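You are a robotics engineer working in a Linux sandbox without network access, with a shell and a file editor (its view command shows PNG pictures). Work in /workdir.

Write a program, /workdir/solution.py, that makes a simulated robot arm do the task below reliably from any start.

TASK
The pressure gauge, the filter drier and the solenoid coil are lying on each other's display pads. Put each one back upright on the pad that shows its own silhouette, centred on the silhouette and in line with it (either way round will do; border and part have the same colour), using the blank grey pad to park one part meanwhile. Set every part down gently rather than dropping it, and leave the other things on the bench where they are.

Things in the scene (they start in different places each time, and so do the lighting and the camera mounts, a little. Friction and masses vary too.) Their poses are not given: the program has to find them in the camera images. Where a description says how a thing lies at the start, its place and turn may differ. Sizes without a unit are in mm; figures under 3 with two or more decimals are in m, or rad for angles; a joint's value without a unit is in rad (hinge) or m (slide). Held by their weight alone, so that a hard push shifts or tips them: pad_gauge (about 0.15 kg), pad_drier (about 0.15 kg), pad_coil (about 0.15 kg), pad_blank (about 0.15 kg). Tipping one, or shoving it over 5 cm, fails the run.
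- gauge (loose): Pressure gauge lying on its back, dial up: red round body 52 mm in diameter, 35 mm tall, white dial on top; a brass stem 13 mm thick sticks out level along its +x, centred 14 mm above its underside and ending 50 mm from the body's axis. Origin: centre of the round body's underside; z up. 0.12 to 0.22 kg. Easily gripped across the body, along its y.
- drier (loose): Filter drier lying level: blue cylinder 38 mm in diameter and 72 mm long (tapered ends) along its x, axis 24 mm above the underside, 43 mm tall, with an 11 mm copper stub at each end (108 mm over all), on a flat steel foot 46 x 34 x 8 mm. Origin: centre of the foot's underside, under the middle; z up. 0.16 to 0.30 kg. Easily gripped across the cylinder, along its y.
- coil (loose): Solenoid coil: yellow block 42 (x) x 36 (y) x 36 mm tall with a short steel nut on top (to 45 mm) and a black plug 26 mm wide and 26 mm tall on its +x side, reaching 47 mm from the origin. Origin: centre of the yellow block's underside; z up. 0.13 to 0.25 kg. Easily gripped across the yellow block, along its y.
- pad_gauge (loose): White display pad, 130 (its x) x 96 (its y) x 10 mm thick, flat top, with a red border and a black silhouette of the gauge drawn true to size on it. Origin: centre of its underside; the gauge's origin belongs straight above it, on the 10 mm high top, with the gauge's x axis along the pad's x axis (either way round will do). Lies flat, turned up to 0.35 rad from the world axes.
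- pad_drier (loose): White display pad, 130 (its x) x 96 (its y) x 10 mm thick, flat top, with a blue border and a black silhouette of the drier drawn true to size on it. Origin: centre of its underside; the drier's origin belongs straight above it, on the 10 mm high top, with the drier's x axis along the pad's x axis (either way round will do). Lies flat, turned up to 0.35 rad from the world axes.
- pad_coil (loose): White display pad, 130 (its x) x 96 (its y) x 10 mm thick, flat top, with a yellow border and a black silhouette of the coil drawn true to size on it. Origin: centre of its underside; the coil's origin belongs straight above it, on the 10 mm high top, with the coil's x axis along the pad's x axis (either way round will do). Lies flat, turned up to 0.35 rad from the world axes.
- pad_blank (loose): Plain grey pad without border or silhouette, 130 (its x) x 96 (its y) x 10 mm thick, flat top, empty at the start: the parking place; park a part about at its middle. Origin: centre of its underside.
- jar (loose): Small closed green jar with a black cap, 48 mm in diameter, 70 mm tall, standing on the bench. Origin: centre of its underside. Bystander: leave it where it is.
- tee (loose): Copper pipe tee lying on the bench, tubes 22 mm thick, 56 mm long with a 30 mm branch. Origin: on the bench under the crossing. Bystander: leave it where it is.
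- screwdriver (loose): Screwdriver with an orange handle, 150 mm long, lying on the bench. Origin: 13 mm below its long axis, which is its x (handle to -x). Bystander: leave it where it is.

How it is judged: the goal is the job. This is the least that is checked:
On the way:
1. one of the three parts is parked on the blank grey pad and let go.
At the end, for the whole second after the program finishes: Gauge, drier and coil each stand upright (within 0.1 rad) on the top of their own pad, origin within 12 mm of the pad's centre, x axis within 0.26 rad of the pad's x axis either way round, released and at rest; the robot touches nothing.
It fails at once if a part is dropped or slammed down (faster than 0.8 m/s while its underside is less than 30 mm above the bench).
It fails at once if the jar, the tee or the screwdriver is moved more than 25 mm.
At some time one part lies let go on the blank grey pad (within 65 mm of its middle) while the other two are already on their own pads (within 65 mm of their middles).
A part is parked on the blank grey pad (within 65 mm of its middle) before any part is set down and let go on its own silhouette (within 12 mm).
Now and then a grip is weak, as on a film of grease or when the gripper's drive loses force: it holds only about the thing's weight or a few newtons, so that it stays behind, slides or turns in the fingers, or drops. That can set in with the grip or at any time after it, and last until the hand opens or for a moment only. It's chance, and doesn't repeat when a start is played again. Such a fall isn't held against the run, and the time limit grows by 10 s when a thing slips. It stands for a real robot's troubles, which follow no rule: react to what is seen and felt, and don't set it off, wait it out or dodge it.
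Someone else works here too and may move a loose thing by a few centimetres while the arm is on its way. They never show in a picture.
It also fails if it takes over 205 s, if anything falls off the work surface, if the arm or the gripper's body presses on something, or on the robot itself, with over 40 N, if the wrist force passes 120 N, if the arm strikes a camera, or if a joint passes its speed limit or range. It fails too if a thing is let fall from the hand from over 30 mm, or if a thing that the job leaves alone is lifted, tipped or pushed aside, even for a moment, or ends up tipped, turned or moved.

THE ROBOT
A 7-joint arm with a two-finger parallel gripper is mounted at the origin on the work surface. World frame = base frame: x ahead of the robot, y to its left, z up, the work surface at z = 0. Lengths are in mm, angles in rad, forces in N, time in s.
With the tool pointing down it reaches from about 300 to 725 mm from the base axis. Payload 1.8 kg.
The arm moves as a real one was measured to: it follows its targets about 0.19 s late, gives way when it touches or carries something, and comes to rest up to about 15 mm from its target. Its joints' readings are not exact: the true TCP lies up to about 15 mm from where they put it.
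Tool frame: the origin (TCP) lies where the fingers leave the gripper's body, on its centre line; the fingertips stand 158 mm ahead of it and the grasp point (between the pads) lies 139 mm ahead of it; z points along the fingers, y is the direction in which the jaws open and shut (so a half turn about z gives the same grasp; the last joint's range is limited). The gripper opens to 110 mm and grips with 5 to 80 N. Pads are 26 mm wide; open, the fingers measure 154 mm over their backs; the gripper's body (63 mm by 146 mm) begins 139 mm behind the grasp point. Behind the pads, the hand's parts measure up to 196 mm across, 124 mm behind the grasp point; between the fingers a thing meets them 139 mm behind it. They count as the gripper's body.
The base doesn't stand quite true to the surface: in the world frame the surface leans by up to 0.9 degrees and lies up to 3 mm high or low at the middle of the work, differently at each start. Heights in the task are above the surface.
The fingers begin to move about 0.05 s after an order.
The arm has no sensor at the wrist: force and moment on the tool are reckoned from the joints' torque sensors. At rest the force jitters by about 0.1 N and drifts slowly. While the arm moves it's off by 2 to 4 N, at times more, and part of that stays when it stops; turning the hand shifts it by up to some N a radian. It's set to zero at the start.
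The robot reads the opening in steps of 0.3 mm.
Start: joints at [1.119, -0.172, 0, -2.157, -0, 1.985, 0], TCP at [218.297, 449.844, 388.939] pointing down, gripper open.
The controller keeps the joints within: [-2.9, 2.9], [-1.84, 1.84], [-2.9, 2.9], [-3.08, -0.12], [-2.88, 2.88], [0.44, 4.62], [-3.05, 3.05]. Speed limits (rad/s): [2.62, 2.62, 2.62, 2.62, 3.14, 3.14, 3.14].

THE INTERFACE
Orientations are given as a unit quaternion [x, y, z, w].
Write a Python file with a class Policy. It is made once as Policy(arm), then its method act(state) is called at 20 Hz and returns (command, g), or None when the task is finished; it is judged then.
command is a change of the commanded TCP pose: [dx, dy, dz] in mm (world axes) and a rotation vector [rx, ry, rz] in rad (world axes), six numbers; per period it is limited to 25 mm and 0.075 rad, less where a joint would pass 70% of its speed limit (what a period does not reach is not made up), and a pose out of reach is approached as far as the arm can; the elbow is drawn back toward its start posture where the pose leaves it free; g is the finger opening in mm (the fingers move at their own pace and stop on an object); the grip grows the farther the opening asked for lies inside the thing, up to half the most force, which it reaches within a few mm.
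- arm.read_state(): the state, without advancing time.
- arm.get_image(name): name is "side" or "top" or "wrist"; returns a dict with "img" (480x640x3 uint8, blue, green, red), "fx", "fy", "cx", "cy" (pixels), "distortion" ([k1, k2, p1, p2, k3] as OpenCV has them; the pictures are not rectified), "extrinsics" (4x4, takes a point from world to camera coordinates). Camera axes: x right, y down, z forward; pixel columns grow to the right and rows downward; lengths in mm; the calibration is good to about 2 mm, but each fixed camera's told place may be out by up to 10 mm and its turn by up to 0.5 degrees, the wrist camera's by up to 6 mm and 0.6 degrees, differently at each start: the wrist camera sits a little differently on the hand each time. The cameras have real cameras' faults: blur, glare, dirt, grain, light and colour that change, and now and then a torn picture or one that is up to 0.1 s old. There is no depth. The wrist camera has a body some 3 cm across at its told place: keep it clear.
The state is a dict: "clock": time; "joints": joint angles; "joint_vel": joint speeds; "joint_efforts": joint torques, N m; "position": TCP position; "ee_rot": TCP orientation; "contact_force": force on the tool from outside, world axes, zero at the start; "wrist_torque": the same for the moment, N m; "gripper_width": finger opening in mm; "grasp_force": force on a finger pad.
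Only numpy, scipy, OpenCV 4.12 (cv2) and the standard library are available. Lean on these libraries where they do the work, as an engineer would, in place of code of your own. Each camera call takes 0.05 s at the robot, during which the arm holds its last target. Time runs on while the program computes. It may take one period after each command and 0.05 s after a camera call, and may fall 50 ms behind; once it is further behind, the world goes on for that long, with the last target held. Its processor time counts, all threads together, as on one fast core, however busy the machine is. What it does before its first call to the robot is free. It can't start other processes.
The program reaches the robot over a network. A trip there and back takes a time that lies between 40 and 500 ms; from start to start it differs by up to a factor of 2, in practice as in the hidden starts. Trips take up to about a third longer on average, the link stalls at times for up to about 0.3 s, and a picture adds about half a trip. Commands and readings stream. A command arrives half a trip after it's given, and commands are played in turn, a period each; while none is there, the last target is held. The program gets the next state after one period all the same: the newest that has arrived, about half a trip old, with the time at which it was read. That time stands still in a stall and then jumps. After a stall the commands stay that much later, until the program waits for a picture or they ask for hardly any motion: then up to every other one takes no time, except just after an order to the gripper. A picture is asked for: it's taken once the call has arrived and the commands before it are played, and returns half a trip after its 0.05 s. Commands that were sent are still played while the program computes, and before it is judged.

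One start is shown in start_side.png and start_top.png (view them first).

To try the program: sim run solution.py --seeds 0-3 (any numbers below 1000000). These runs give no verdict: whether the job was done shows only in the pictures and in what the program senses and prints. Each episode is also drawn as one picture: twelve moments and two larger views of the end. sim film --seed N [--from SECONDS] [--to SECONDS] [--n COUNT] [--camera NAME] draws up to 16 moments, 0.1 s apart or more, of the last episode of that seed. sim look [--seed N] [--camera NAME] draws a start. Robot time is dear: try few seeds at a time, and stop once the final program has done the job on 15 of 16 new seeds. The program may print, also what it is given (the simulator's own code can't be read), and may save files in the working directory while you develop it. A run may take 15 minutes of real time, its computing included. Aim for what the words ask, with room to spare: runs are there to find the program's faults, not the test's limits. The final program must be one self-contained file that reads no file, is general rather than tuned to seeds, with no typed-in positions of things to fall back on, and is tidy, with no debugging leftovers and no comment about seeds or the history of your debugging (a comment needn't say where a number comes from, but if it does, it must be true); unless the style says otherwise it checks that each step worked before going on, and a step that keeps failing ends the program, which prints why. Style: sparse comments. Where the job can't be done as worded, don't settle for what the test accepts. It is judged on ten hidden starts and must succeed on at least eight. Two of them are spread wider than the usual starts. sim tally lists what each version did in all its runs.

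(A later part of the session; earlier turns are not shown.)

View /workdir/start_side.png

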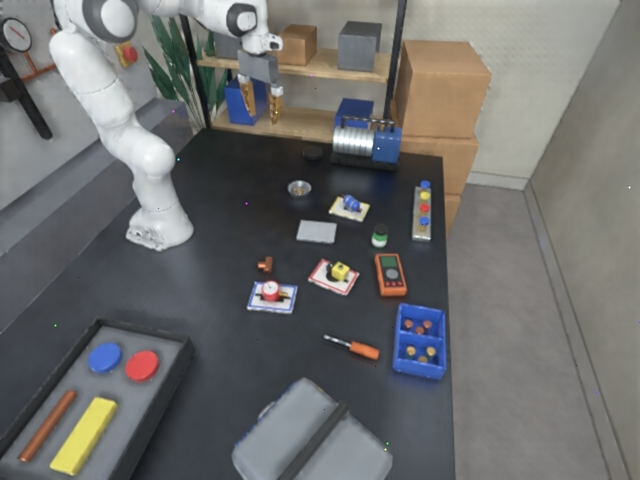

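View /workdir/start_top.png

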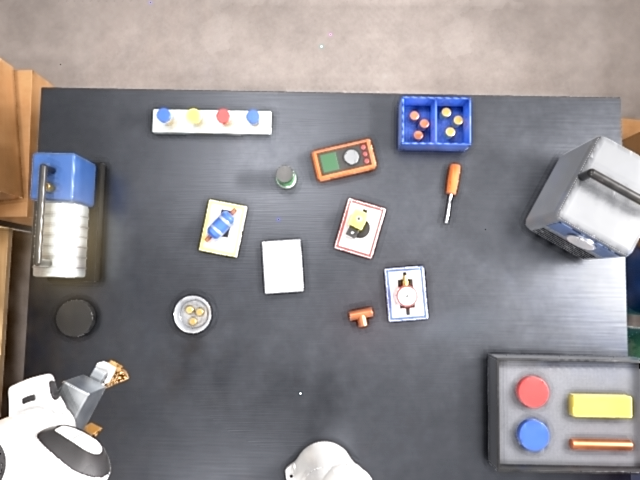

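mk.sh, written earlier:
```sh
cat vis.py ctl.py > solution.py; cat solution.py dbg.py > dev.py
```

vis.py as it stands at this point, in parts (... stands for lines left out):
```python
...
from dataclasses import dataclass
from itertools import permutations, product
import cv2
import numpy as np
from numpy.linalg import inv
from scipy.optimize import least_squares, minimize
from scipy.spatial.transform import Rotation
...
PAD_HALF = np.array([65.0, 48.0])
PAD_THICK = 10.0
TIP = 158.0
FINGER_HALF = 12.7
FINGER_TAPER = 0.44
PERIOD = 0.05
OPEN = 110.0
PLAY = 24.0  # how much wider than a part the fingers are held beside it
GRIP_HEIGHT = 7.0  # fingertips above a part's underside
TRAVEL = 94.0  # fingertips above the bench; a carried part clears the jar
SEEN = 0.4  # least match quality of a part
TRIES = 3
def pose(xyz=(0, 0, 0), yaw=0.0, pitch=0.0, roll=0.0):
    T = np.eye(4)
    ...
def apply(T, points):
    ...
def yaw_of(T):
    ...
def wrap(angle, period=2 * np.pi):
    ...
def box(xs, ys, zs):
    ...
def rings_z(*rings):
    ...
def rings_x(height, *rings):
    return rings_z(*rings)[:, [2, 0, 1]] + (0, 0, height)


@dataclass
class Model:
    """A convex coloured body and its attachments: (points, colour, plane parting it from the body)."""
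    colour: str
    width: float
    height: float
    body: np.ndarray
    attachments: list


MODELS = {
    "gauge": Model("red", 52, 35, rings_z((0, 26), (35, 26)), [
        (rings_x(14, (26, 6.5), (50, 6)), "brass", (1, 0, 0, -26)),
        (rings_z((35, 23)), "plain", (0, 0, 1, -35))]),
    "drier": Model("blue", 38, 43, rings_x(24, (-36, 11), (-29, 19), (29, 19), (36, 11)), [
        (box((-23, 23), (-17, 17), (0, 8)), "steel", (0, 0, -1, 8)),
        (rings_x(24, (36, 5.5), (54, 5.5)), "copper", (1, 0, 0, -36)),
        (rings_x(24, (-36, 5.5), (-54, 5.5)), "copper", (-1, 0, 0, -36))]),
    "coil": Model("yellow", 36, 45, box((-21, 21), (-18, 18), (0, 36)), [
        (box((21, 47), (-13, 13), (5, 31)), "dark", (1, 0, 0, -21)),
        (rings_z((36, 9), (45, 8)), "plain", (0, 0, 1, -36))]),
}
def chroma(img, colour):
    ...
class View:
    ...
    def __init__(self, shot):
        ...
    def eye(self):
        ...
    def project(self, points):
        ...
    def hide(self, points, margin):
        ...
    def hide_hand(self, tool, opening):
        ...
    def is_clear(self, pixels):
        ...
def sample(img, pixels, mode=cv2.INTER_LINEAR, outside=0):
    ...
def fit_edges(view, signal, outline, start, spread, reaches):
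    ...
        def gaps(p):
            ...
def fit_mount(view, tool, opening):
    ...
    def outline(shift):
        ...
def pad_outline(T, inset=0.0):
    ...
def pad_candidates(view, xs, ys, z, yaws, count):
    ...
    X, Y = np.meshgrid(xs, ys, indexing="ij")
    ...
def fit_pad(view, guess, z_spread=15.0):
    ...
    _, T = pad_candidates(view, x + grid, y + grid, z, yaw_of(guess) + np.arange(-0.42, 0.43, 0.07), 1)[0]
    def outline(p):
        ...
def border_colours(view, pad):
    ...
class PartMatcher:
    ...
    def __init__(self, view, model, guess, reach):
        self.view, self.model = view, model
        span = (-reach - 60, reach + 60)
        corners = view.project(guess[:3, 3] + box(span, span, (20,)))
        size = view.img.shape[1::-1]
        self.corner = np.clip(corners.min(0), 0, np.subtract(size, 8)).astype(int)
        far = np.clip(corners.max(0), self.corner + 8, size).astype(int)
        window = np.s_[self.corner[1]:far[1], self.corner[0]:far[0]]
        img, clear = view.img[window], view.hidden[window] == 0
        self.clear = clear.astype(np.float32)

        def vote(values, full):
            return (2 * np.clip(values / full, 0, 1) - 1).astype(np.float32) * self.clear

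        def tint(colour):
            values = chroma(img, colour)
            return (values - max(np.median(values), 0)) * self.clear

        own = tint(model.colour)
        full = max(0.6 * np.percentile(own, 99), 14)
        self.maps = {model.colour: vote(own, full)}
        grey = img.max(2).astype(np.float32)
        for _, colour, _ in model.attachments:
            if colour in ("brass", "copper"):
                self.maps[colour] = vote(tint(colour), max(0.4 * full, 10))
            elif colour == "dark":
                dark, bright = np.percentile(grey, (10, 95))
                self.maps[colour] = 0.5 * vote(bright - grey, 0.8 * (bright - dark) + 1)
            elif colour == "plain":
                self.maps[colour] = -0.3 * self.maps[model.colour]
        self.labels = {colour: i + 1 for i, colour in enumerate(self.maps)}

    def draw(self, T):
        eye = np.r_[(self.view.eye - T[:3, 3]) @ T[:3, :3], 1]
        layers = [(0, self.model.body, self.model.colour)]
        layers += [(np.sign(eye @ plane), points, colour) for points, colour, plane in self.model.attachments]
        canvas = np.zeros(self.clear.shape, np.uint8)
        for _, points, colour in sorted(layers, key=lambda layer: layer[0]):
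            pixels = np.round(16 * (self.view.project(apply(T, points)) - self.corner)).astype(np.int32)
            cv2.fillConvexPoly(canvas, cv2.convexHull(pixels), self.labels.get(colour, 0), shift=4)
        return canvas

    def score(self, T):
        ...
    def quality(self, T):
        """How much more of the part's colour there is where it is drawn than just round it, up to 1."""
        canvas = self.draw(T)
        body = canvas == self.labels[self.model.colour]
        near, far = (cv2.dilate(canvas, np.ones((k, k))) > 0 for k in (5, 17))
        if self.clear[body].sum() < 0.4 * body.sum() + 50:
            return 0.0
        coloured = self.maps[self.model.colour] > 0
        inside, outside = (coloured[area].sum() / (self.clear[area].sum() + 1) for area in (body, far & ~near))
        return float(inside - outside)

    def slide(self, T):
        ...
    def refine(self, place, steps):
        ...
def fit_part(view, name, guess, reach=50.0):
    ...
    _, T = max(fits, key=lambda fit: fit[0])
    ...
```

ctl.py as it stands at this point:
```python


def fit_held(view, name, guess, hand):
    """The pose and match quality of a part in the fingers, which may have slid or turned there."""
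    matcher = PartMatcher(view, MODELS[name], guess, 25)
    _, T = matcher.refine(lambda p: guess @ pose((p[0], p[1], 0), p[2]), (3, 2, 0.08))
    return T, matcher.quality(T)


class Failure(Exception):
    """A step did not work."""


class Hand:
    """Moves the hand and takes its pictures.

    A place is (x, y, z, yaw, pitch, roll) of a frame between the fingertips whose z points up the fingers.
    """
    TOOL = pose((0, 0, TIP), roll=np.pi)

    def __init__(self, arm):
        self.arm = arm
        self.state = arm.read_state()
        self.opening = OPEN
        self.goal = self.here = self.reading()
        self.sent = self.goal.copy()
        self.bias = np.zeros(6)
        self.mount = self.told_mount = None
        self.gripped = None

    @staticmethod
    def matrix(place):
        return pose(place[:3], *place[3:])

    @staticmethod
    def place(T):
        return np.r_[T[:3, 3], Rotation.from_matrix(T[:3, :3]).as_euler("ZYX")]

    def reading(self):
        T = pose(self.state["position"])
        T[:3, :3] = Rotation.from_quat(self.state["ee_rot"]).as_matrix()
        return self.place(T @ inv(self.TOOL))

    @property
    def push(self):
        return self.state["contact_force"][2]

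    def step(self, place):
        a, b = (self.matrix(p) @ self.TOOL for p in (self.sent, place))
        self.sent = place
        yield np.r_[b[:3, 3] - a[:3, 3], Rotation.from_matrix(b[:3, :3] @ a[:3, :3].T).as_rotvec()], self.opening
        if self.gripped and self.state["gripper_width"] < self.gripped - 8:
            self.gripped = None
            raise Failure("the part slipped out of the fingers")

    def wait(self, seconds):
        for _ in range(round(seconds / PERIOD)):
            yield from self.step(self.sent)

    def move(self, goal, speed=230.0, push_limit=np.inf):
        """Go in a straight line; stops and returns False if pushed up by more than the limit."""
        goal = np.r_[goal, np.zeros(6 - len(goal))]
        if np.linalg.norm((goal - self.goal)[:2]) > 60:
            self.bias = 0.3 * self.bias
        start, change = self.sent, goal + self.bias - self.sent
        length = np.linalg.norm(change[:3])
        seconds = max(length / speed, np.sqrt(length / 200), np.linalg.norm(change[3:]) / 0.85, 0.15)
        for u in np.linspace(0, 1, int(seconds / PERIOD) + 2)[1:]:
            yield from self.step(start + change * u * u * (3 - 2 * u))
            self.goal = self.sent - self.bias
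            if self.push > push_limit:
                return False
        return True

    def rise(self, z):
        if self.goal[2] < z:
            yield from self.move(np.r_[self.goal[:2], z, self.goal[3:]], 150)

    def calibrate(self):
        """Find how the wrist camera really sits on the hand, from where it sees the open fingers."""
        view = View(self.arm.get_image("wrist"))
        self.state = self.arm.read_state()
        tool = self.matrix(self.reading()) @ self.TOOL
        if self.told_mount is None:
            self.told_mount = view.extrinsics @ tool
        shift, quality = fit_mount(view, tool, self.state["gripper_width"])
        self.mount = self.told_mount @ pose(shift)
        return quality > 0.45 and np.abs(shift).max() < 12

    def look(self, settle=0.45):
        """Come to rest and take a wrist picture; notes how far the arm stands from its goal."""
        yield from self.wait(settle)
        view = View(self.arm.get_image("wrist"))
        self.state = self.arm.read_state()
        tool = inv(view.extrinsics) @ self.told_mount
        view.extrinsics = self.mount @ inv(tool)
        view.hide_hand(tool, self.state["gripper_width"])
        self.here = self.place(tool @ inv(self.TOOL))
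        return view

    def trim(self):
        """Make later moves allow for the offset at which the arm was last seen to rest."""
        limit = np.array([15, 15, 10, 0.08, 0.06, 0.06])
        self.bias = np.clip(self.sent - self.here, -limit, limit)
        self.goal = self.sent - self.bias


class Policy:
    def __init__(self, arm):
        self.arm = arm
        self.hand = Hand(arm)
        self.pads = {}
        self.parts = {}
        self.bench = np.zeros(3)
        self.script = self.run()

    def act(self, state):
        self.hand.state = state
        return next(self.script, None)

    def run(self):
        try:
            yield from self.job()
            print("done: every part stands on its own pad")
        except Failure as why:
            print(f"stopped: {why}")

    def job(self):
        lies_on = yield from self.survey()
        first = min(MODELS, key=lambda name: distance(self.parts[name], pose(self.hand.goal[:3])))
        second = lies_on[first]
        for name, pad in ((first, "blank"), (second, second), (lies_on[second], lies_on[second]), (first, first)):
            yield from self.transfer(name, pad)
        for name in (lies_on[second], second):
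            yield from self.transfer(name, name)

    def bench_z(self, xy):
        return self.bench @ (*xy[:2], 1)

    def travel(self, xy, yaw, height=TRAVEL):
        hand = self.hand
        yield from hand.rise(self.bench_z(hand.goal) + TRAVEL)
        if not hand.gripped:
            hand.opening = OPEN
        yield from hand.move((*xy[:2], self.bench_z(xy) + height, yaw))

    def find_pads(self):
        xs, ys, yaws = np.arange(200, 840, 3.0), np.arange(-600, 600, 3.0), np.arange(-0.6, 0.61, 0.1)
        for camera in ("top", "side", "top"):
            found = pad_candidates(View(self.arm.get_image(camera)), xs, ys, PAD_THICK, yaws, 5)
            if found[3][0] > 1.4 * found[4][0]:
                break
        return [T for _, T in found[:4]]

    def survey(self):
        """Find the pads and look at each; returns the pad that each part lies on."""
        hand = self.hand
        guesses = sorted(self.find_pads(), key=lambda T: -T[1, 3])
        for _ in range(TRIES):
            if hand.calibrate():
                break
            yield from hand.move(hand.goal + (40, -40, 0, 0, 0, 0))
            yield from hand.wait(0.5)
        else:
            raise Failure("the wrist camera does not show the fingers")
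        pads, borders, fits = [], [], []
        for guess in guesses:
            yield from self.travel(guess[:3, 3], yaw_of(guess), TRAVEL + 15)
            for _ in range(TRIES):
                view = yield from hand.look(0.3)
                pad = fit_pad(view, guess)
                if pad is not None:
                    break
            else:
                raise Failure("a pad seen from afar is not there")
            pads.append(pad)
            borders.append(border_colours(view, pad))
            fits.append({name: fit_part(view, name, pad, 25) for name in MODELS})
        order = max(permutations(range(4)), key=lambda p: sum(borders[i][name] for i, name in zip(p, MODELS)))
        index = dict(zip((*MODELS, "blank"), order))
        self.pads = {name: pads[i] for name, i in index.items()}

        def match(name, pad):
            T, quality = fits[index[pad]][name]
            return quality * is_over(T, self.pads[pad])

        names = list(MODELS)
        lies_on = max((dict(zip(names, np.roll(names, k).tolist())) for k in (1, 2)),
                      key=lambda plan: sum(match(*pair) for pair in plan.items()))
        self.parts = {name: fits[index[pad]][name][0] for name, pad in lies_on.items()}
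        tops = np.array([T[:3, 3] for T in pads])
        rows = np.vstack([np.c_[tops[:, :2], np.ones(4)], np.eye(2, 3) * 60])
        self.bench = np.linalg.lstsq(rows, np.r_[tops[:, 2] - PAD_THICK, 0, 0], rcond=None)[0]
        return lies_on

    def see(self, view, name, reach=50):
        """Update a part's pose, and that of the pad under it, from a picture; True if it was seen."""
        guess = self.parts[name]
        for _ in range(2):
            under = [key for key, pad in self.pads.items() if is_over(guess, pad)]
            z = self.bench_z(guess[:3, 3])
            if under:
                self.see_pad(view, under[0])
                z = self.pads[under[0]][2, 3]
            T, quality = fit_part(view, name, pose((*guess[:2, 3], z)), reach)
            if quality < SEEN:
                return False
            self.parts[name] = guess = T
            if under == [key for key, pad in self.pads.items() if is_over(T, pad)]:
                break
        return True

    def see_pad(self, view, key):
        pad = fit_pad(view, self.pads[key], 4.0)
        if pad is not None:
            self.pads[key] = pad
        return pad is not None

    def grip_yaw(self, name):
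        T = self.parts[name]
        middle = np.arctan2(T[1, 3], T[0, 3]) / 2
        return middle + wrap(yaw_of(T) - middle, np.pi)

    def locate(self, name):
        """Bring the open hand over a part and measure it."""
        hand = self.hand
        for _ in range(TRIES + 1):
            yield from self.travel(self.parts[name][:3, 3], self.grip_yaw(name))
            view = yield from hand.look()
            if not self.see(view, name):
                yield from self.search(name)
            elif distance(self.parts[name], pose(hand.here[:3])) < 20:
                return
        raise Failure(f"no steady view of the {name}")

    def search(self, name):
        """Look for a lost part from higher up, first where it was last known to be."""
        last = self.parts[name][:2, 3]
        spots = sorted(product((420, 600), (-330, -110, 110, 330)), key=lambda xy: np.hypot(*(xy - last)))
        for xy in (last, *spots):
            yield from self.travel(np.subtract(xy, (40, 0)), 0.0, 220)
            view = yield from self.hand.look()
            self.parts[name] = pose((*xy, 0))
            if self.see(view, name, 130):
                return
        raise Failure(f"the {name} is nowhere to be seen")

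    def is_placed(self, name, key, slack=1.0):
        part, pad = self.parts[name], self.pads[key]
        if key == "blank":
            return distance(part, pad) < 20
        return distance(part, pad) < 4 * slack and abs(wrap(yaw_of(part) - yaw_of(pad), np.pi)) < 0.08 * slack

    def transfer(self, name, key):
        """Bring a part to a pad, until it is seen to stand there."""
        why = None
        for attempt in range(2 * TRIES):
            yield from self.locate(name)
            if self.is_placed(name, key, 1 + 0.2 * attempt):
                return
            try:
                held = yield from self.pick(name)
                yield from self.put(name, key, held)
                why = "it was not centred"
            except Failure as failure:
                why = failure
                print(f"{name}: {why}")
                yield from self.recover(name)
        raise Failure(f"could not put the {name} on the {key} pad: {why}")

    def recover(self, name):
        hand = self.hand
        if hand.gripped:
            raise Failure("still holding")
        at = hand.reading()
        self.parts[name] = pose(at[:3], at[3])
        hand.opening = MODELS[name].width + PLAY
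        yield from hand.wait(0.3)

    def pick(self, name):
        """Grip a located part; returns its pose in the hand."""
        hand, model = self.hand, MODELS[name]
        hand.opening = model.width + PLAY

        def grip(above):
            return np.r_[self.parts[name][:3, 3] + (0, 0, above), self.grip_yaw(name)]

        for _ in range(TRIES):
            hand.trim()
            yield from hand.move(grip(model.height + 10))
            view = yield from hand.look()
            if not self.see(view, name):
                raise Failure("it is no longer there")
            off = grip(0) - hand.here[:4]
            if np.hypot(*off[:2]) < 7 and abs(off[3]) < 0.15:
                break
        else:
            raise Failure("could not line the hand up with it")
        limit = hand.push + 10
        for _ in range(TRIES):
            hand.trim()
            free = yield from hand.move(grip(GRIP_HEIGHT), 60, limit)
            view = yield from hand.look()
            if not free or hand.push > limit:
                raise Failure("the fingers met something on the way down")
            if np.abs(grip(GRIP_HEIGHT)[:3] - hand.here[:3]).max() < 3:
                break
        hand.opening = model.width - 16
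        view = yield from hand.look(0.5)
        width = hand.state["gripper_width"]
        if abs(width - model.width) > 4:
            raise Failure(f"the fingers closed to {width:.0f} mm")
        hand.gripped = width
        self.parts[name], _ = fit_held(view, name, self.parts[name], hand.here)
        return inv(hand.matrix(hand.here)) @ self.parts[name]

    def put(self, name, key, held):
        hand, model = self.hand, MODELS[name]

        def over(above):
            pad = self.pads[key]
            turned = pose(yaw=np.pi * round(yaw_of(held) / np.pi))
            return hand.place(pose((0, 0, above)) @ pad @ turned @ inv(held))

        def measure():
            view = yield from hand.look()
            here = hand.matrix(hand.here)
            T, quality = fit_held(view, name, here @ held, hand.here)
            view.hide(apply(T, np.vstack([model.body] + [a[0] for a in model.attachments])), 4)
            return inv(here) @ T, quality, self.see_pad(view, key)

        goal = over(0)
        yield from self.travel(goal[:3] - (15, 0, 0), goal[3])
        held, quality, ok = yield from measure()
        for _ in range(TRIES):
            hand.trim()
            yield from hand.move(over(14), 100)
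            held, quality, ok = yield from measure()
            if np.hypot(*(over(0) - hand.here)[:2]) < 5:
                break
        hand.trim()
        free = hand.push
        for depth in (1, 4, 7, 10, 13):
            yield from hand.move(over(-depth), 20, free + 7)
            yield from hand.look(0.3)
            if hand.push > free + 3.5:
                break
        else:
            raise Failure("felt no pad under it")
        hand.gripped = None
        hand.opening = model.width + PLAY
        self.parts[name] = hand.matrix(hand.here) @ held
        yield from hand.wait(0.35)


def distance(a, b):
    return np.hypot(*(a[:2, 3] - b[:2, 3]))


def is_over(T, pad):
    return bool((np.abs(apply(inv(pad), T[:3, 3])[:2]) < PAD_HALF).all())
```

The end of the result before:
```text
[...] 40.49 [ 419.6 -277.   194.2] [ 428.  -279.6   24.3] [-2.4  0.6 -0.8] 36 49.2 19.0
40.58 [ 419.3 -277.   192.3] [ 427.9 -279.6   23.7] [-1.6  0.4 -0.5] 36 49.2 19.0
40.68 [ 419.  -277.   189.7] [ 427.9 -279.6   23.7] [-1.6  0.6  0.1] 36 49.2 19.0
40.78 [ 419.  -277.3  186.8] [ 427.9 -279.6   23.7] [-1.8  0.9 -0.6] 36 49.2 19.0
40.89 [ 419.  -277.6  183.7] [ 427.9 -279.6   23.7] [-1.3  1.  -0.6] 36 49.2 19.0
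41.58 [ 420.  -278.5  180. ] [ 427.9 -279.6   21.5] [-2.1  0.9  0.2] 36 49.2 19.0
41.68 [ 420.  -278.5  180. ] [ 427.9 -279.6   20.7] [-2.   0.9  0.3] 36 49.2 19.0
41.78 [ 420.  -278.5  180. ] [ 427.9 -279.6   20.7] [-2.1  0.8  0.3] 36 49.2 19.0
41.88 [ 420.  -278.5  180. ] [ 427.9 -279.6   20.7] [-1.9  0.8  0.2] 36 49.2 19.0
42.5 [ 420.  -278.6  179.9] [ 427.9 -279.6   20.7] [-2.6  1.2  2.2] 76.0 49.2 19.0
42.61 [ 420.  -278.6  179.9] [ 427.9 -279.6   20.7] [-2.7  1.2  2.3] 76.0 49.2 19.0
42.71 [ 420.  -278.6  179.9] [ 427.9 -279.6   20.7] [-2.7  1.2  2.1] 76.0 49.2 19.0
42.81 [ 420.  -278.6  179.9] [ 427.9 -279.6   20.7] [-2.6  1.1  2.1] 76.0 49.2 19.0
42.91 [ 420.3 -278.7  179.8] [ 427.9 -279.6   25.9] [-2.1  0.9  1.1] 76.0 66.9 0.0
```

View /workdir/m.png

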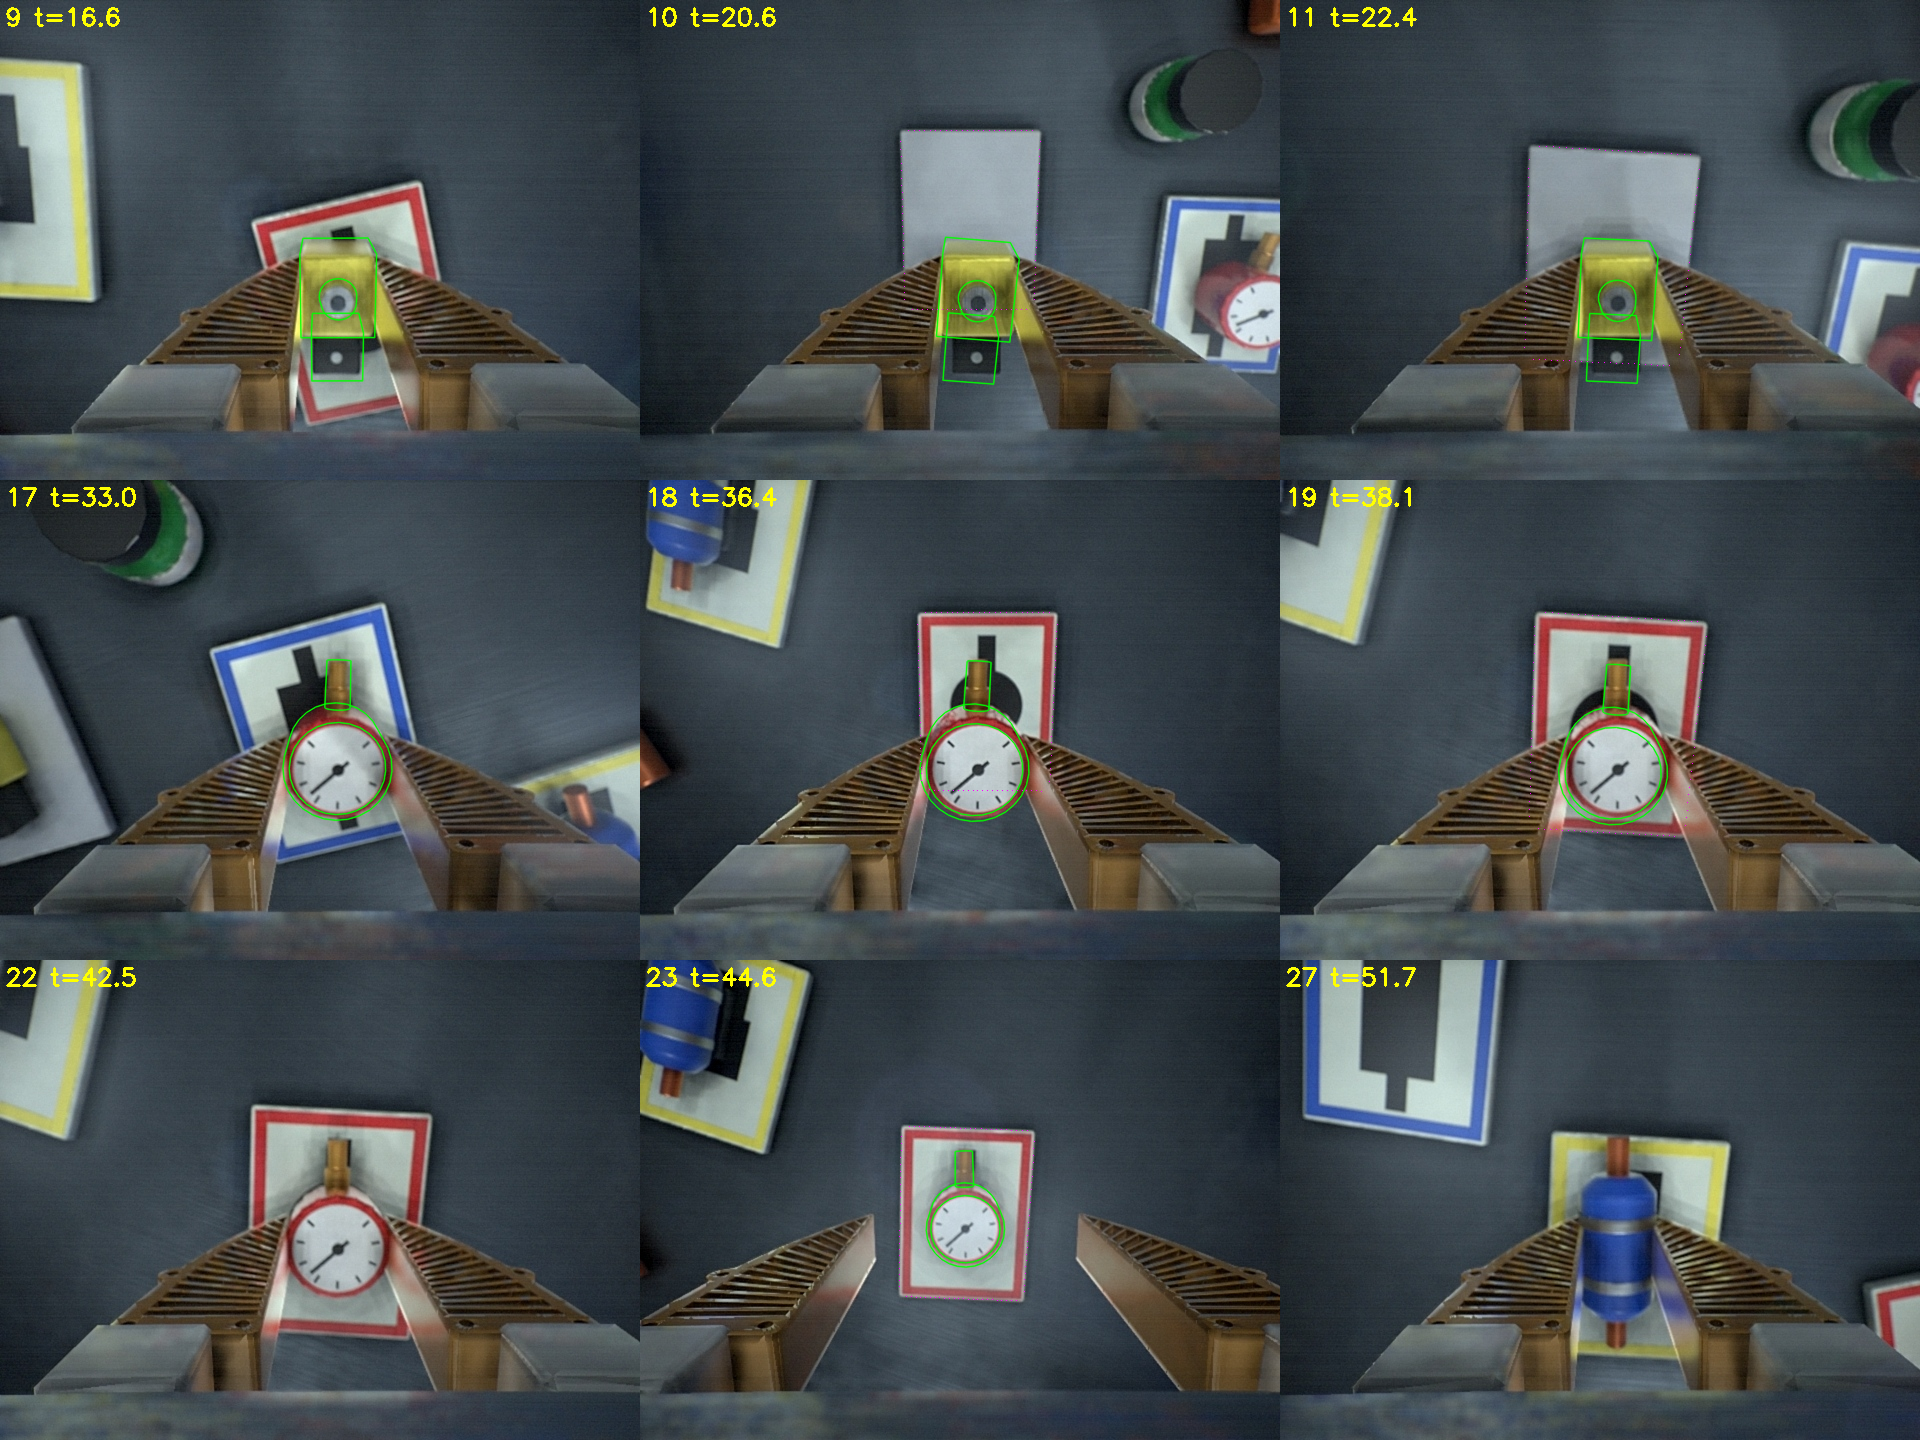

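```bash
cd /workdir; python3 - <<'E'
s=open('vis.py').read()
s=s.replace('''        (rings_z((35, 23)), "plain", (0, 0, 1, -35))]),''','''        (rings_z((35, 26)), "top", (0, 0, 1, -35)),
        (rings_z((35, 22.5)), "plain", (0, 0, 1, -35))]),''')
s=s.replace('''        (rings_z((36, 9), (45, 8)), "plain"''','''        (box((-21, 21), (-18, 18), (36,)), "top", (0, 0, 1, -36)),
        (rings_z((36, 8.5), (45, 7.5)), "plain"''')
s=s.replace('''        self.maps = {model.colour: vote(own, full)}
''','''        self.coloured = vote(own, full)
        self.weights = {"body": model.gloss, "top": 1.0}
        self.maps = {"body": model.gloss * self.coloured}
''')
s=s.replace('''                self.maps[colour] = -0.3 * self.maps[model.colour]
''','''                self.maps[colour] = -0.3 * self.coloured
            elif colour == "top":
                self.maps[colour] = self.coloured
''')
s=s.replace("layers = [(0, self.model.body, self.model.colour)]",'layers = [(0, self.model.body, "body")]')
a=s.index("        body = canvas == self.labels[self.model.colour]"); b=s.index("    def slide")
s=s[:a]+'''        drawn = self.model.trust * (canvas == self.labels["body"]) + (canvas == self.labels.get("top", -1))
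        if (drawn * self.clear).sum() < 0.4 * drawn.sum() + 30:
            return 0.0
        near, far = (cv2.dilate(canvas, np.ones((k, k))) > 0 for k in (5, 17))
        inside, outside = (area[self.coloured > 0].sum() / ((area * self.clear).sum() + 1)
                           for area in (drawn, far & ~near))
        return float(inside - outside)

'''+s[b:]
s=s.replace('        self.weights = {"body": model.gloss, "top": 1.0}\n','').replace("model.gloss","model.trust")
s=s.replace("    height: float\n","    height: float\n    trust: float  # weight of the body's colour; steep glossy sides mirror the pad\n")
s=s.replace('"red", 52, 35,','"red", 52, 35, 0.25,').replace('"blue", 38, 43,','"blue", 38, 43, 1.0,').replace('"yellow", 36, 45,','"yellow", 36, 45, 0.35,')
open('vis.py','w').write(s)

s=open('ctl.py').read()
s=s.replace('''    _, T = matcher.refine(lambda p: guess @ pose((p[0], p[1], 0), p[2]), (3, 2, 0.08))
''','''    free_yaw = name == "gauge"
    _, T = matcher.refine(lambda p: guess @ pose((p[0], p[1], 0), p[2] * free_yaw), (3, 2, 0.08))
''')
s=s.replace('''        if self.goal[2] < z:
            yield from self.move(''','''        if self.goal[2] < z - 12:
            self.bias = np.zeros(6)  # joint friction holds the arm back the other way now
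            yield from self.move(self.goal + (0, 0, 4, 0, 0, 0))
            yield from self.move(''')
s=s.replace('''            off = grip(0) - hand.here[:4]
            if np.hypot(*off[:2]) < 7 and abs(off[3]) < 0.15:''','''            off = hand.place(inv(hand.matrix(hand.here)) @ hand.matrix(grip(0)))
            if (np.abs(off[[0, 1, 3]]) < (12, 6, 0.15)).all():''')
s=s.replace("if abs(width - model.width) > 4:","if not -7 < width - model.width < 3:")
s=s.replace('''        self.parts[name], _ = fit_held(view, name, self.parts[name], hand.here)
        return inv(hand.matrix(hand.here)) @ self.parts[name]
''','''        here = hand.matrix(hand.here)
        held = inv(here) @ self.parts[name]
        held = pose((held[0, 3], 0, held[2, 3]), np.pi * round(yaw_of(held) / np.pi))
        return inv(here) @ fit_held(view, name, here @ held, hand.here)[0]
''')
s=s.replace("goal[:3] - (15, 0, 0)","goal[:3]")
s=s.replace('''        for _ in range(TRIES):
            hand.trim()
            yield from hand.move(over(14), 100)
            held, quality, ok = yield from measure()
            if np.hypot(*(over(0) - hand.here)[:2]) < 5:
                break
''','''        for above, tolerance in ((22, 0), (8, 2), (6, 2.5), (5, 3)):
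            hand.trim()
            yield from hand.move(over(above), 100)
            held, quality, ok = yield from measure()
            if np.hypot(*(over(0) - hand.here)[:2]) < tolerance + 4 * (key == "blank"):
                break
''')
s=s.replace("for depth in (1, 4, 7, 10, 13):","for depth in (4, 8, 12, 16):")
open('ctl.py','w').write(s)
E
sh mk.sh; time sim run dev.py --seeds 2-5
```

```text
seed 2: ran (104.13 s, 6.68 s of it while the program computed)
  peaks (forces smoothed over 0.04 s; joint_speed as a share of its limit): {'wrist_N': 5.77, 'joint_speed': 0.5}; upsets: ['pad_blank was moved 19 mm at 9.9 s']
  printed:
    tag cef9b 
    done: every part stands on its own pad
    tag cef9b {'gauge': (1.1, -0.01), 'drier': (1.9, 0.0), 'coil': (0.9, 0.01)}
seed 3: ran (110.44 s, 6.67 s of it while the program computed)
  peaks (forces smoothed over 0.04 s; joint_speed as a share of its limit): {'wrist_N': 4.87, 'joint_speed': 0.46}; upsets: ['pad_blank was moved 25 mm at 8.2 s']
  printed:
    tag 6baea 
    done: every part stands on its own pad
    tag 6baea {'gauge': (1.5, -0.03), 'drier': (1.7, 0.01), 'coil': (0.9, 0.01)}
seed 4: ran (104.82 s, 6.91 s of it while the program computed)
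  peaks (forces smoothed over 0.04 s; joint_speed as a share of its limit): {'wrist_N': 6.11, 'joint_speed': 0.29}
  printed:
    tag e116c 
    done: every part stands on its own pad
    tag e116c {'gauge': (1.6, -0.02), 'drier': (0.6, 0.02), 'coil': (1.4, -0.0)}
seed 5: ran (110.08 s, 6.77 s of it while the program computed)
  peaks (forces smoothed over 0.04 s; joint_speed as a share of its limit): {'wrist_N': 7.05, 'joint_speed': 0.55}
  printed:
    tag a29ab 
    done: every part stands on its own pad
    tag a29ab {'coil': (1.5, 0.0), 'gauge': (0.4, -0.01), 'drier': (2.2, 0.0)}
seed 2 drawn, picture: /workdir/pics/film_12_2.png
seed 3 drawn, picture: /workdir/pics/film_12_3.png
seed 4 drawn, picture: /workdir/pics/film_12_4.png
seed 5 drawn, picture: /workdir/pics/film_12_5.png
4 run

real	2m57.428s
user	0m0.037s
sys	0m0.005s
```

View /workdir/pics/film_12_3.png

```bash
cd /workdir; cut -c1-150 d/r_6baea.txt | sed -n '22,200p'
```

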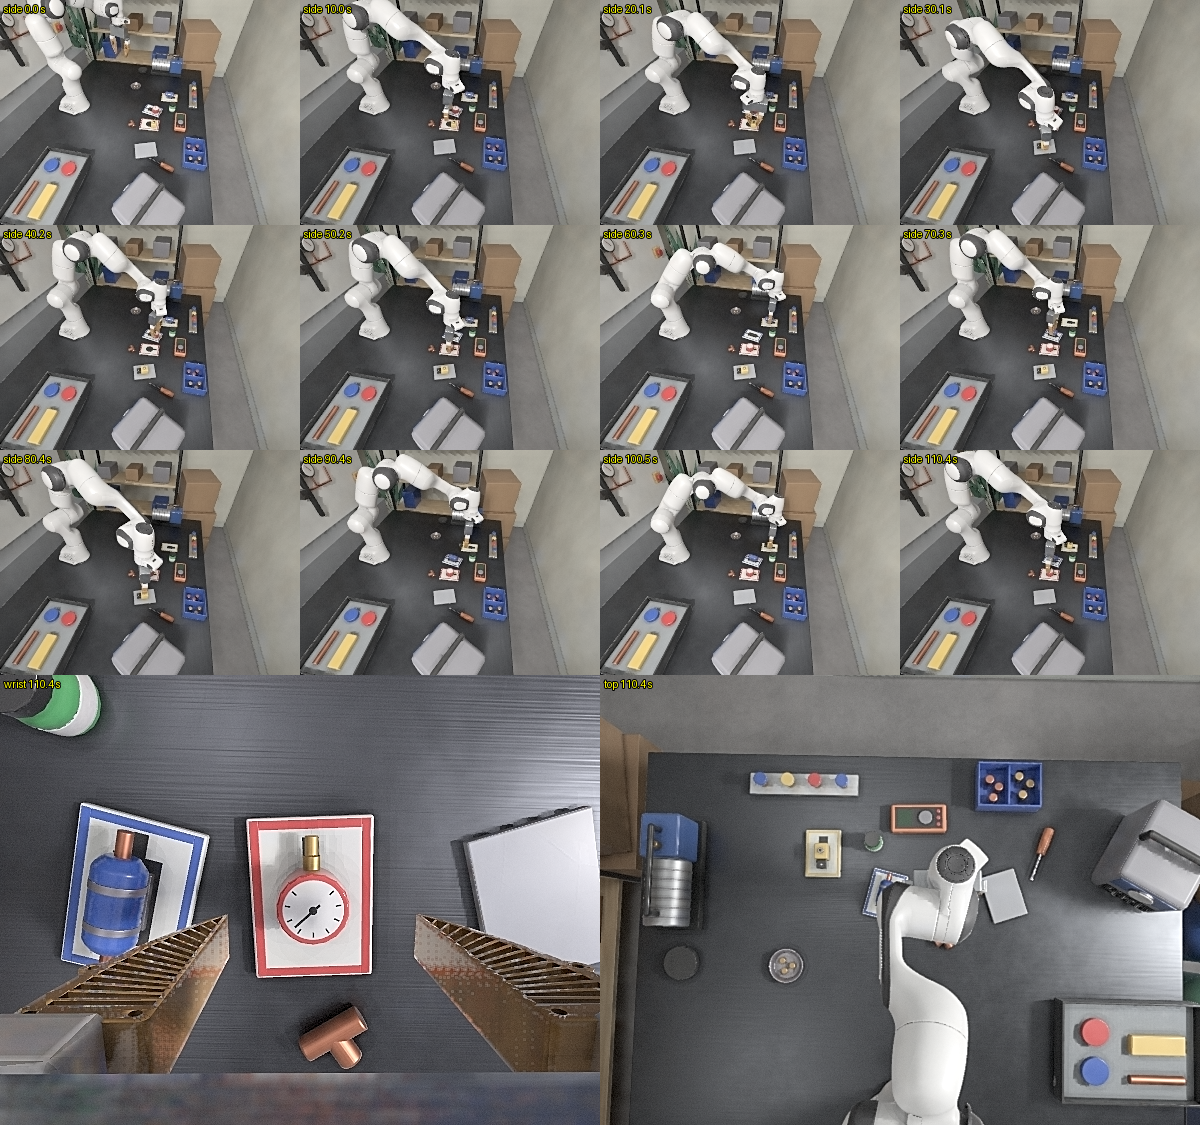

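```text
 11.34 transfer ['coil', 'blank']
 11.34 locate ['coil']
 14.97   look 6 [601.23 -92.2   89.94  -1.58   0.01  -0.02] err [ 1.74  0.67 -5.19  0.01] F [-2.45 -3.73 -2.15] w 109.9 0.0
 14.97     fit_pad [570.06 -83.75  10.2    0.05   0.     0.  ]
 14.97     fit_part coil [600.6  -92.11  10.2    1.56   0.     0.  ] q=0.97
 14.97 pick ['coil']
 16.70   look 7 [596.97 -90.38  68.02  -1.58   0.     0.  ] err [-3.63  1.73  2.82 -0.  ] F [-2.01 -3.4  -0.41] w 60.1 0.0
 16.70     fit_pad [571.25 -83.4   13.39   0.06   0.     0.  ]
 16.70     fit_part coil [600.29 -93.09  13.39   1.56   0.     0.  ] q=0.96
 18.80   look 8 [597.68 -93.1   20.64  -1.58  -0.     0.  ] err [-2.61 -0.01  0.25 -0.  ] F [ 0.03 -4.17  0.33] w 60.1 0.0
 19.96   look 9 [598.23 -93.18  20.67  -1.58  -0.     0.  ] err [-2.06 -0.09  0.28 -0.  ] F [-0.81 -4.15  2.98] w 34.0 39.9
 19.96     fit_held coil inhand [-1.6  -0.24 -7.28 -3.14  0.    0.  ] q=0.96
 19.96 put ['coil', 'blank']
 24.04   look 10 [ 566.55 -265.06   87.69    0.29   -0.01    0.  ] err [-1.85  3.37 -5.88 -0.02] F [ 0.65 -0.27 -3.88] w 34.0 39.9
 24.04     fit_held coil inhand [-1.51 -0.78 -7.28 -3.14  0.    0.  ] q=0.95
 24.04     fit_pad [ 567.12 -268.64    9.96    0.31    0.      0.  ]
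 25.80   look 11 [ 564.21 -263.51   37.54    0.31    0.01    0.02] err [-4.11  3.92 -1.7   0.  ] F [-0.52 -0.98 -3.98] w 34.0 39.9
 25.80     fit_held coil inhand [-1.53 -0.65 -7.28 -3.14  0.    0.  ] q=0.95
 25.80     fit_pad [ 566.99 -267.62   10.23    0.31    0.      0.  ]
 27.34   look 12 [ 572.04 -268.48   28.95    0.32   -0.      0.  ] err [ 3.8  -1.95  3.44  0.  ] F [ 0.44 -1.96 -2.78] w 34.0 39.9
 27.34     fit_held coil inhand [-1.53 -0.65 -7.28  3.14  0.   -0.  ] q=0.96
 27.34     fit_pad [ 567.6  -267.26   10.4     0.32    0.      0.  ]
 29.23   look 13 [ 570.76 -268.01   20.01    0.32   -0.     -0.01] err [ 1.92 -1.83  6.33  0.  ] F [ 0.17 -0.87  1.07] w 34.0 39.9
 29.58 locate ['coil']
 31.66   look 14 [ 570.63 -272.26   91.94    0.31   -0.     -0.01] err [ 1.1  -3.13 -1.63 -0.  ] F [ 1.12 -0.97 -1.42] w 109.9 0.0
 31.66     fit_pad [ 567.24 -268.66    8.8     0.31    0.      0.  ]
 31.66     fit_part coil [ 567.47 -270.05    8.8    -2.83    0.      0.  ] q=0.95
 31.66 PLACED ('coil', 'blank') [-0.2  -1.39  0.   -3.14  0.    0.  ]
 31.66 transfer ['gauge', 'gauge']
 31.66 locate ['gauge']
 34.38   look 15 [587.21  51.96  91.71  -0.36   0.02   0.  ] err [-2.64  1.19 -4.34  0.01] F [ 0.38 -0.38 -1.89] w 109.9 0.0
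 34.38     fit_pad [567.83  61.36  10.86  -0.24   0.     0.  ]
 34.38     fit_part gauge [589.92  50.8   10.86  -0.37   0.     0.  ] q=0.96
 34.38 pick ['gauge']
 36.14   look 16 [589.02  51.04  57.82  -0.38   0.     0.01] err [-0.9   0.24  1.96 -0.  ] F [ 0.6  -2.64 -0.12] w 75.9 0.0
 36.14     fit_pad [567.15  61.71  10.3   -0.24   0.     0.  ]
 36.14     fit_part gauge [589.1   51.11  10.3   -0.37   0.     0.  ] q=0.91
 38.13   look 17 [588.7   51.55  17.98  -0.37  -0.     0.  ] err [-0.4   0.44  0.68 -0.01] F [ 0.28 -2.33 -0.48] w 75.9 0.0
 39.32   look 18 [588.89  51.28  17.97  -0.37  -0.    -0.  ] err [-0.21  0.17  0.68 -0.  ] F [-0.11 -2.25  1.53] w 49.0 40.0
 39.32     fit_held gauge inhand [-0.33 -1.05 -7.68  0.03  0.    0.  ] q=0.84
 39.32 put ['gauge', 'gauge']
 42.08   look 19 [575.24 -89.05  86.69   0.01   0.01  -0.02] err [ 3.69 -6.71 -8.22 -0.01] F [-0.19 -2.48 -2.81] w 49.0 40.0
 42.08     fit_held gauge inhand [-0.52 -0.54 -7.68  0.03  0.    0.  ] q=0.82
 42.08     fit_pad [568.93 -83.25  13.1    0.05   0.     0.  ]
 43.83   look 20 [561.19 -79.72  46.18   0.02   0.01   0.  ] err [-8.25  2.98  3.4   0.  ] F [-0.95 -2.06 -1.28] w 49.0 40.0
 43.83     fit_held gauge inhand [-0.61 -1.04 -7.68  0.03  0.    0.  ] q=0.74
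 43.83     fit_pad [568.46 -82.37  11.9    0.05   0.     0.  ]
 45.44   look 21 [567.18 -80.61  28.34   0.02  -0.     0.  ] err [-1.86  0.72  0.76  0.  ] F [-1.02 -1.57 -2.15] w 49.0 40.0
 45.44     fit_held gauge inhand [-0.3  -0.72 -7.68  0.02  0.    0.  ] q=0.85
 45.44     fit_pad [568.34 -82.46  10.19   0.05   0.     0.  ]
 47.27   look 22 [568.74 -80.99  17.47   0.02  -0.     0.  ] err [ 0.12  0.74  3.6  -0.  ] F [-0.2  -2.14 -0.33] w 49.0 40.0
 48.46   look 23 [568.77 -80.99  17.41   0.02  -0.     0.  ] err [ 0.14  0.74  7.54 -0.  ] F [-0.82 -1.9   1.28] w 49.0 40.0
 49.67   look 24 [569.18 -81.04  17.34   0.02  -0.     0.  ] err [ 0.55  0.69 11.47 -0.  ] F [-1.46 -2.22  3.41] w 49.0 40.0
 50.02 locate ['gauge']
 52.17   look 25 [572.72 -80.44  93.14   0.03  -0.01   0.  ] err [ 3.79  1.31 -1.75 -0.02] F [ 0.02 -1.48 -3.18] w 109.9 0.0
 52.17     fit_pad [568.86 -83.22  10.91   0.05   0.     0.  ]
 52.17     fit_part gauge [569.85 -81.94  10.91   0.03   0.     0.  ] q=0.80
 52.17 PLACED ('gauge', 'gauge') [ 1.06  1.22  0.   -0.02  0.    0.  ]
 52.17 transfer ['drier', 'drier']
 52.17 locate ['drier']
 54.94   look 26 [672.75 243.17  95.47  -0.02  -0.     0.02] err [-3.33  0.8  -2.85  0.01] F [-0.73 -1.75 -0.81] w 109.9 0.0
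 54.94     fit_pad [680.52 237.07  14.05   0.     0.     0.  ]
 54.94     fit_part drier [675.96 242.57  14.05   3.11   0.     0.  ] q=0.73
 54.94 pick ['drier']
 56.62   look 27 [670.3  239.84  67.19  -0.03   0.02  -0.01] err [-5.66 -2.73  0.13  0.  ] F [-0.09 -2.86 -2.86] w 62.0 0.0
 56.62     fit_pad [680.15 237.32  13.68   0.01   0.     0.  ]
 56.62     fit_part drier [675.67 242.47  13.68   3.1    0.     0.  ] q=0.73
 58.71   look 28 [682.02 241.74  21.54  -0.03  -0.    -0.01] err [ 6.35 -0.74  0.86  0.  ] F [-0.8  -2.3  -0.48] w 62.0 0.0
 60.00   look 29 [680.57 242.06  17.84  -0.04  -0.    -0.01] err [ 4.9  -0.42 -2.84  0.  ] F [ 0.08 -2.9   0.41] w 62.0 0.0
 61.29   look 30 [676.98 243.57  19.8   -0.04  -0.    -0.  ] err [ 1.31  1.1  -0.88 -0.  ] F [ 0.58 -2.51 -0.26] w 62.0 0.0
 62.42   look 31 [676.77 243.46  19.5   -0.04  -0.     0.  ] err [ 1.1   0.99 -1.18 -0.01] F [ 0.8  -2.26 -0.29] w 35.1 39.9
 62.42     fit_held drier inhand [-1.9  -0.11 -5.81 -3.14  0.    0.  ] q=0.69
 62.42 put ['drier', 'drier']
 65.36   look 32 [568.98  54.89  87.15  -0.25   0.02  -0.03] err [-0.05 -6.47 -8.76 -0.01] F [-0.6  -3.4  -3.58] w 35.1 39.9
 65.36     fit_held drier inhand [-2.3  -0.75 -5.81 -3.14  0.    0.  ] q=0.65
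 65.36     fit_pad [567.65  61.51  13.53  -0.24   0.     0.  ]
 67.11   look 33 [565.1   63.32  42.57  -0.24  -0.     0.  ] err [-4.96  1.63  1.23 -0.  ] F [-1.35 -1.86 -2.85] w 35.1 39.9
 67.11     fit_held drier inhand [-2.29 -0.63 -5.81  3.14  0.    0.  ] q=0.66
 67.11     fit_pad [566.91  62.44  13.01  -0.24   0.     0.  ]
 68.68   look 34 [566.35  62.71  28.32  -0.24  -0.     0.  ] err [-2.93  0.22  1.5  -0.  ] F [ 0.13 -1.73 -1.99] w 35.1 39.9
 68.68     fit_held drier inhand [-2.7  -0.19 -5.81  3.14  0.    0.  ] q=0.60
 68.68     fit_pad [566.75  62.6   13.08  -0.24   0.     0.  ]
 70.10   look 35 [566.78  62.99  26.01  -0.24  -0.     0.  ] err [-2.64  0.85  1.12 -0.  ] F [ 0.15 -1.74 -2.16] w 35.1 39.9
 70.10     fit_held drier inhand [-2.7  -0.19 -5.81 -3.14  0.    0.  ] q=0.57
 70.10     fit_pad [566.77  62.57  13.02  -0.24   0.     0.  ]
 71.53   look 36 [569.63  63.43  23.87  -0.24   0.     0.01] err [ 0.19  1.31  0.03 -0.  ] F [-0.46 -2.39 -2.51] w 35.1 39.9
 71.53     fit_held drier inhand [-2.71 -0.18 -5.81 -3.14  0.    0.  ] q=0.51
 71.53     fit_pad [566.82  62.56  12.95  -0.24   0.     0.  ]
 73.11   look 37 [570.49  63.52  16.29  -0.24   0.     0.01] err [ 0.99  1.42  1.53 -0.  ] F [-1.27 -2.25 -0.38] w 35.1 40.0
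 74.23   look 38 [570.53  63.54  16.24  -0.24   0.     0.01] err [ 1.03  1.44  5.48 -0.  ] F [-1.81 -2.24  1.14] w 35.1 40.0
 74.58 locate ['drier']
 76.68   look 39 [572.34  66.59  94.52  -0.24  -0.     0.01] err [ 4.48  2.54 -1.4   0.  ] F [ 0.65 -2.22 -1.56] w 109.9 0.0
 76.68     fit_pad [567.7   61.67  11.26  -0.24   0.     0.  ]
 76.68     fit_part drier [569.32  62.85  11.26  -0.24   0.     0.  ] q=0.64
 76.68 PLACED ('drier', 'drier') [1.28 1.54 0.   0.   0.   0.  ]
 76.68 transfer ['coil', 'coil']
 76.68 locate ['coil']
 79.47   look 40 [ 564.58 -272.15   91.24    0.3     0.     -0.02] err [-2.89 -2.1  -2.3  -0.01] F [-1.67 -1.31 -0.78] w 109.9 0.0
 79.47     fit_pad [ 567.16 -268.69    9.05    0.31    0.      0.  ]
 79.47     fit_part coil [ 567.57 -269.93    9.05   -2.84    0.      0.  ] q=0.97
 79.47 pick ['coil']
 81.17   look 41 [ 561.54 -267.42   64.19    0.3     0.02    0.01] err [-6.02  2.51  0.14  0.  ] F [-1.71 -1.39 -2.86] w 60.1 0.0
 81.17     fit_pad [ 567.13 -268.1     9.21    0.31    0.      0.  ]
 81.17     fit_part coil [ 567.5  -269.77    9.21   -2.85    0.      0.  ] q=0.97
 83.33   look 42 [ 572.62 -271.71   17.03    0.3    -0.      0.  ] err [ 5.12 -1.95  0.82  0.01] F [-1.06 -1.9  -0.55] w 60.1 0.0
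 84.82   look 43 [ 571.14 -270.57   13.81    0.3    -0.      0.  ] err [ 3.64 -0.8  -2.39  0.01] F [-0.01 -1.45 -0.16] w 60.1 0.0
 86.08   look 44 [ 569.79 -269.13   14.21    0.29   -0.      0.01] err [ 2.29  0.63 -1.99 -0.  ] F [ 0.25 -1.83 -0.64] w 60.1 0.0
 87.28   look 45 [ 570.01 -268.7    14.32    0.29   -0.01    0.01] err [ 2.52  1.07 -1.88 -0.  ] F [ 0.16 -1.96 -0.63] w 34.3 39.8
 87.28     fit_held coil inhand [-2.   -0.09 -5.1  -3.14  0.    0.  ] q=0.97
 87.28 put ['coil', 'coil']
 91.58   look 46 [678.27 236.93  91.7    0.01   0.     0.01] err [-3.89 -0.48 -6.64  0.01] F [-0.76 -1.86 -4.51] w 34.3 39.8
 91.58     fit_held coil inhand [-2.32 -0.31 -5.1  -3.14  0.    0.  ] q=0.94
 91.58     fit_pad [680.37 236.97  15.95   0.     0.     0.  ]
 93.30   look 47 [677.84 234.25  41.66   0.01   0.02  -0.01] err [-4.84 -3.05 -1.38  0.  ] F [-0.88 -2.84 -4.61] w 34.3 39.8
 93.30     fit_held coil inhand [-2.32 -0.31 -5.1  -3.14  0.    0.  ] q=0.85
 93.30     fit_pad [679.6  237.47  15.47   0.01   0.     0.  ]
 94.92   look 48 [687.28 236.72  31.99   0.01  -0.    -0.01] err [ 5.36 -1.07  3.42  0.  ] F [-1.29 -2.   -2.42] w 34.3 39.8
 94.92     fit_held coil inhand [-2.07 -0.41 -5.1  -3.14  0.    0.  ] q=0.84
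 94.92     fit_pad [679.33 237.74  15.25   0.     0.     0.  ]
 96.39   look 49 [683.6  238.52  24.62   0.    -0.    -0.  ] err [ 2.19  0.36 -1.72 -0.  ] F [ 1.27 -2.93 -2.2 ] w 34.3 39.8
 96.39     fit_held coil inhand [-1.63 -0.4  -5.1  -3.14  0.    0.  ] q=0.84
 96.39     fit_pad [679.18 237.63  15.11   0.01   0.     0.  ]
 97.80   look 50 [682.86 239.02  23.11  -0.    -0.    -0.  ] err [ 2.05  0.98 -2.1  -0.01] F [ 0.54 -2.82 -2.13] w 34.3 39.8
 97.80     fit_held coil inhand [-1.63 -0.44 -5.1  -3.14  0.    0.  ] q=0.84
 97.80     fit_pad [679.23 237.7   15.3    0.01   0.     0.  ]
 99.28   look 51 [681.44 238.57  18.95  -0.    -0.    -0.  ] err [ 0.58  0.42  2.55 -0.01] F [-0.24 -2.99 -0.75] w 34.3 39.8
100.48   look 52 [681.38 238.59  18.84  -0.    -0.    -0.  ] err [ 0.53  0.44  6.44 -0.01] F [-0.93 -3.03  1.32] w 34.3 39.8
101.67   look 53 [681.67 238.75  18.72  -0.    -0.     0.  ] err [ 0.81  0.6  10.32 -0.01] F [-1.64 -3.19  3.24] w 34.3 39.8
102.03 locate ['coil']
104.20   look 54 [684.76 235.84  97.09  -0.01  -0.01  -0.01] err [ 4.71 -2.48 -1.24 -0.  ] F [ 0.88 -1.22 -1.45] w 109.9 0.0
104.20     fit_pad [680.49 236.98  13.69   0.01   0.     0.  ]
104.20     fit_part coil [680.91 237.82  13.69   0.02   0.     0.  ] q=0.95
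104.20 PLACED ('coil', 'coil') [0.43 0.84 0.   0.01 0.   0.  ]
104.20 transfer ['drier', 'drier']
104.20 locate ['drier']
106.54   look 55 [571.11  57.04  92.29  -0.25   0.01  -0.02] err [ 1.8  -5.81 -3.63 -0.01] F [ 0.53 -2.99 -0.86] w 109.9 0.0
106.54     fit_pad [567.69  61.62  11.17  -0.24   0.     0.  ]
106.54     fit_part drier [569.24  62.36  11.17   2.91   0.     0.  ] q=0.64
106.54 PLACED ('drier', 'drier') [ 1.32  1.09  0.   -3.13  0.    0.  ]
106.54 transfer ['gauge', 'gauge']
106.54 locate ['gauge']
108.72   look 56 [566.38 -86.17  91.08   0.02   0.02  -0.02] err [-3.47 -4.23 -3.82 -0.01] F [ 0.55 -3.57 -1.18] w 109.9 0.0
108.72     fit_pad [568.86 -83.35  10.97   0.05   0.     0.  ]
108.72     fit_part gauge [569.88 -82.19  10.97   0.02   0.     0.  ] q=0.79
108.72 PLACED ('gauge', 'gauge') [ 1.08  1.1   0.   -0.03  0.    0.  ]
```

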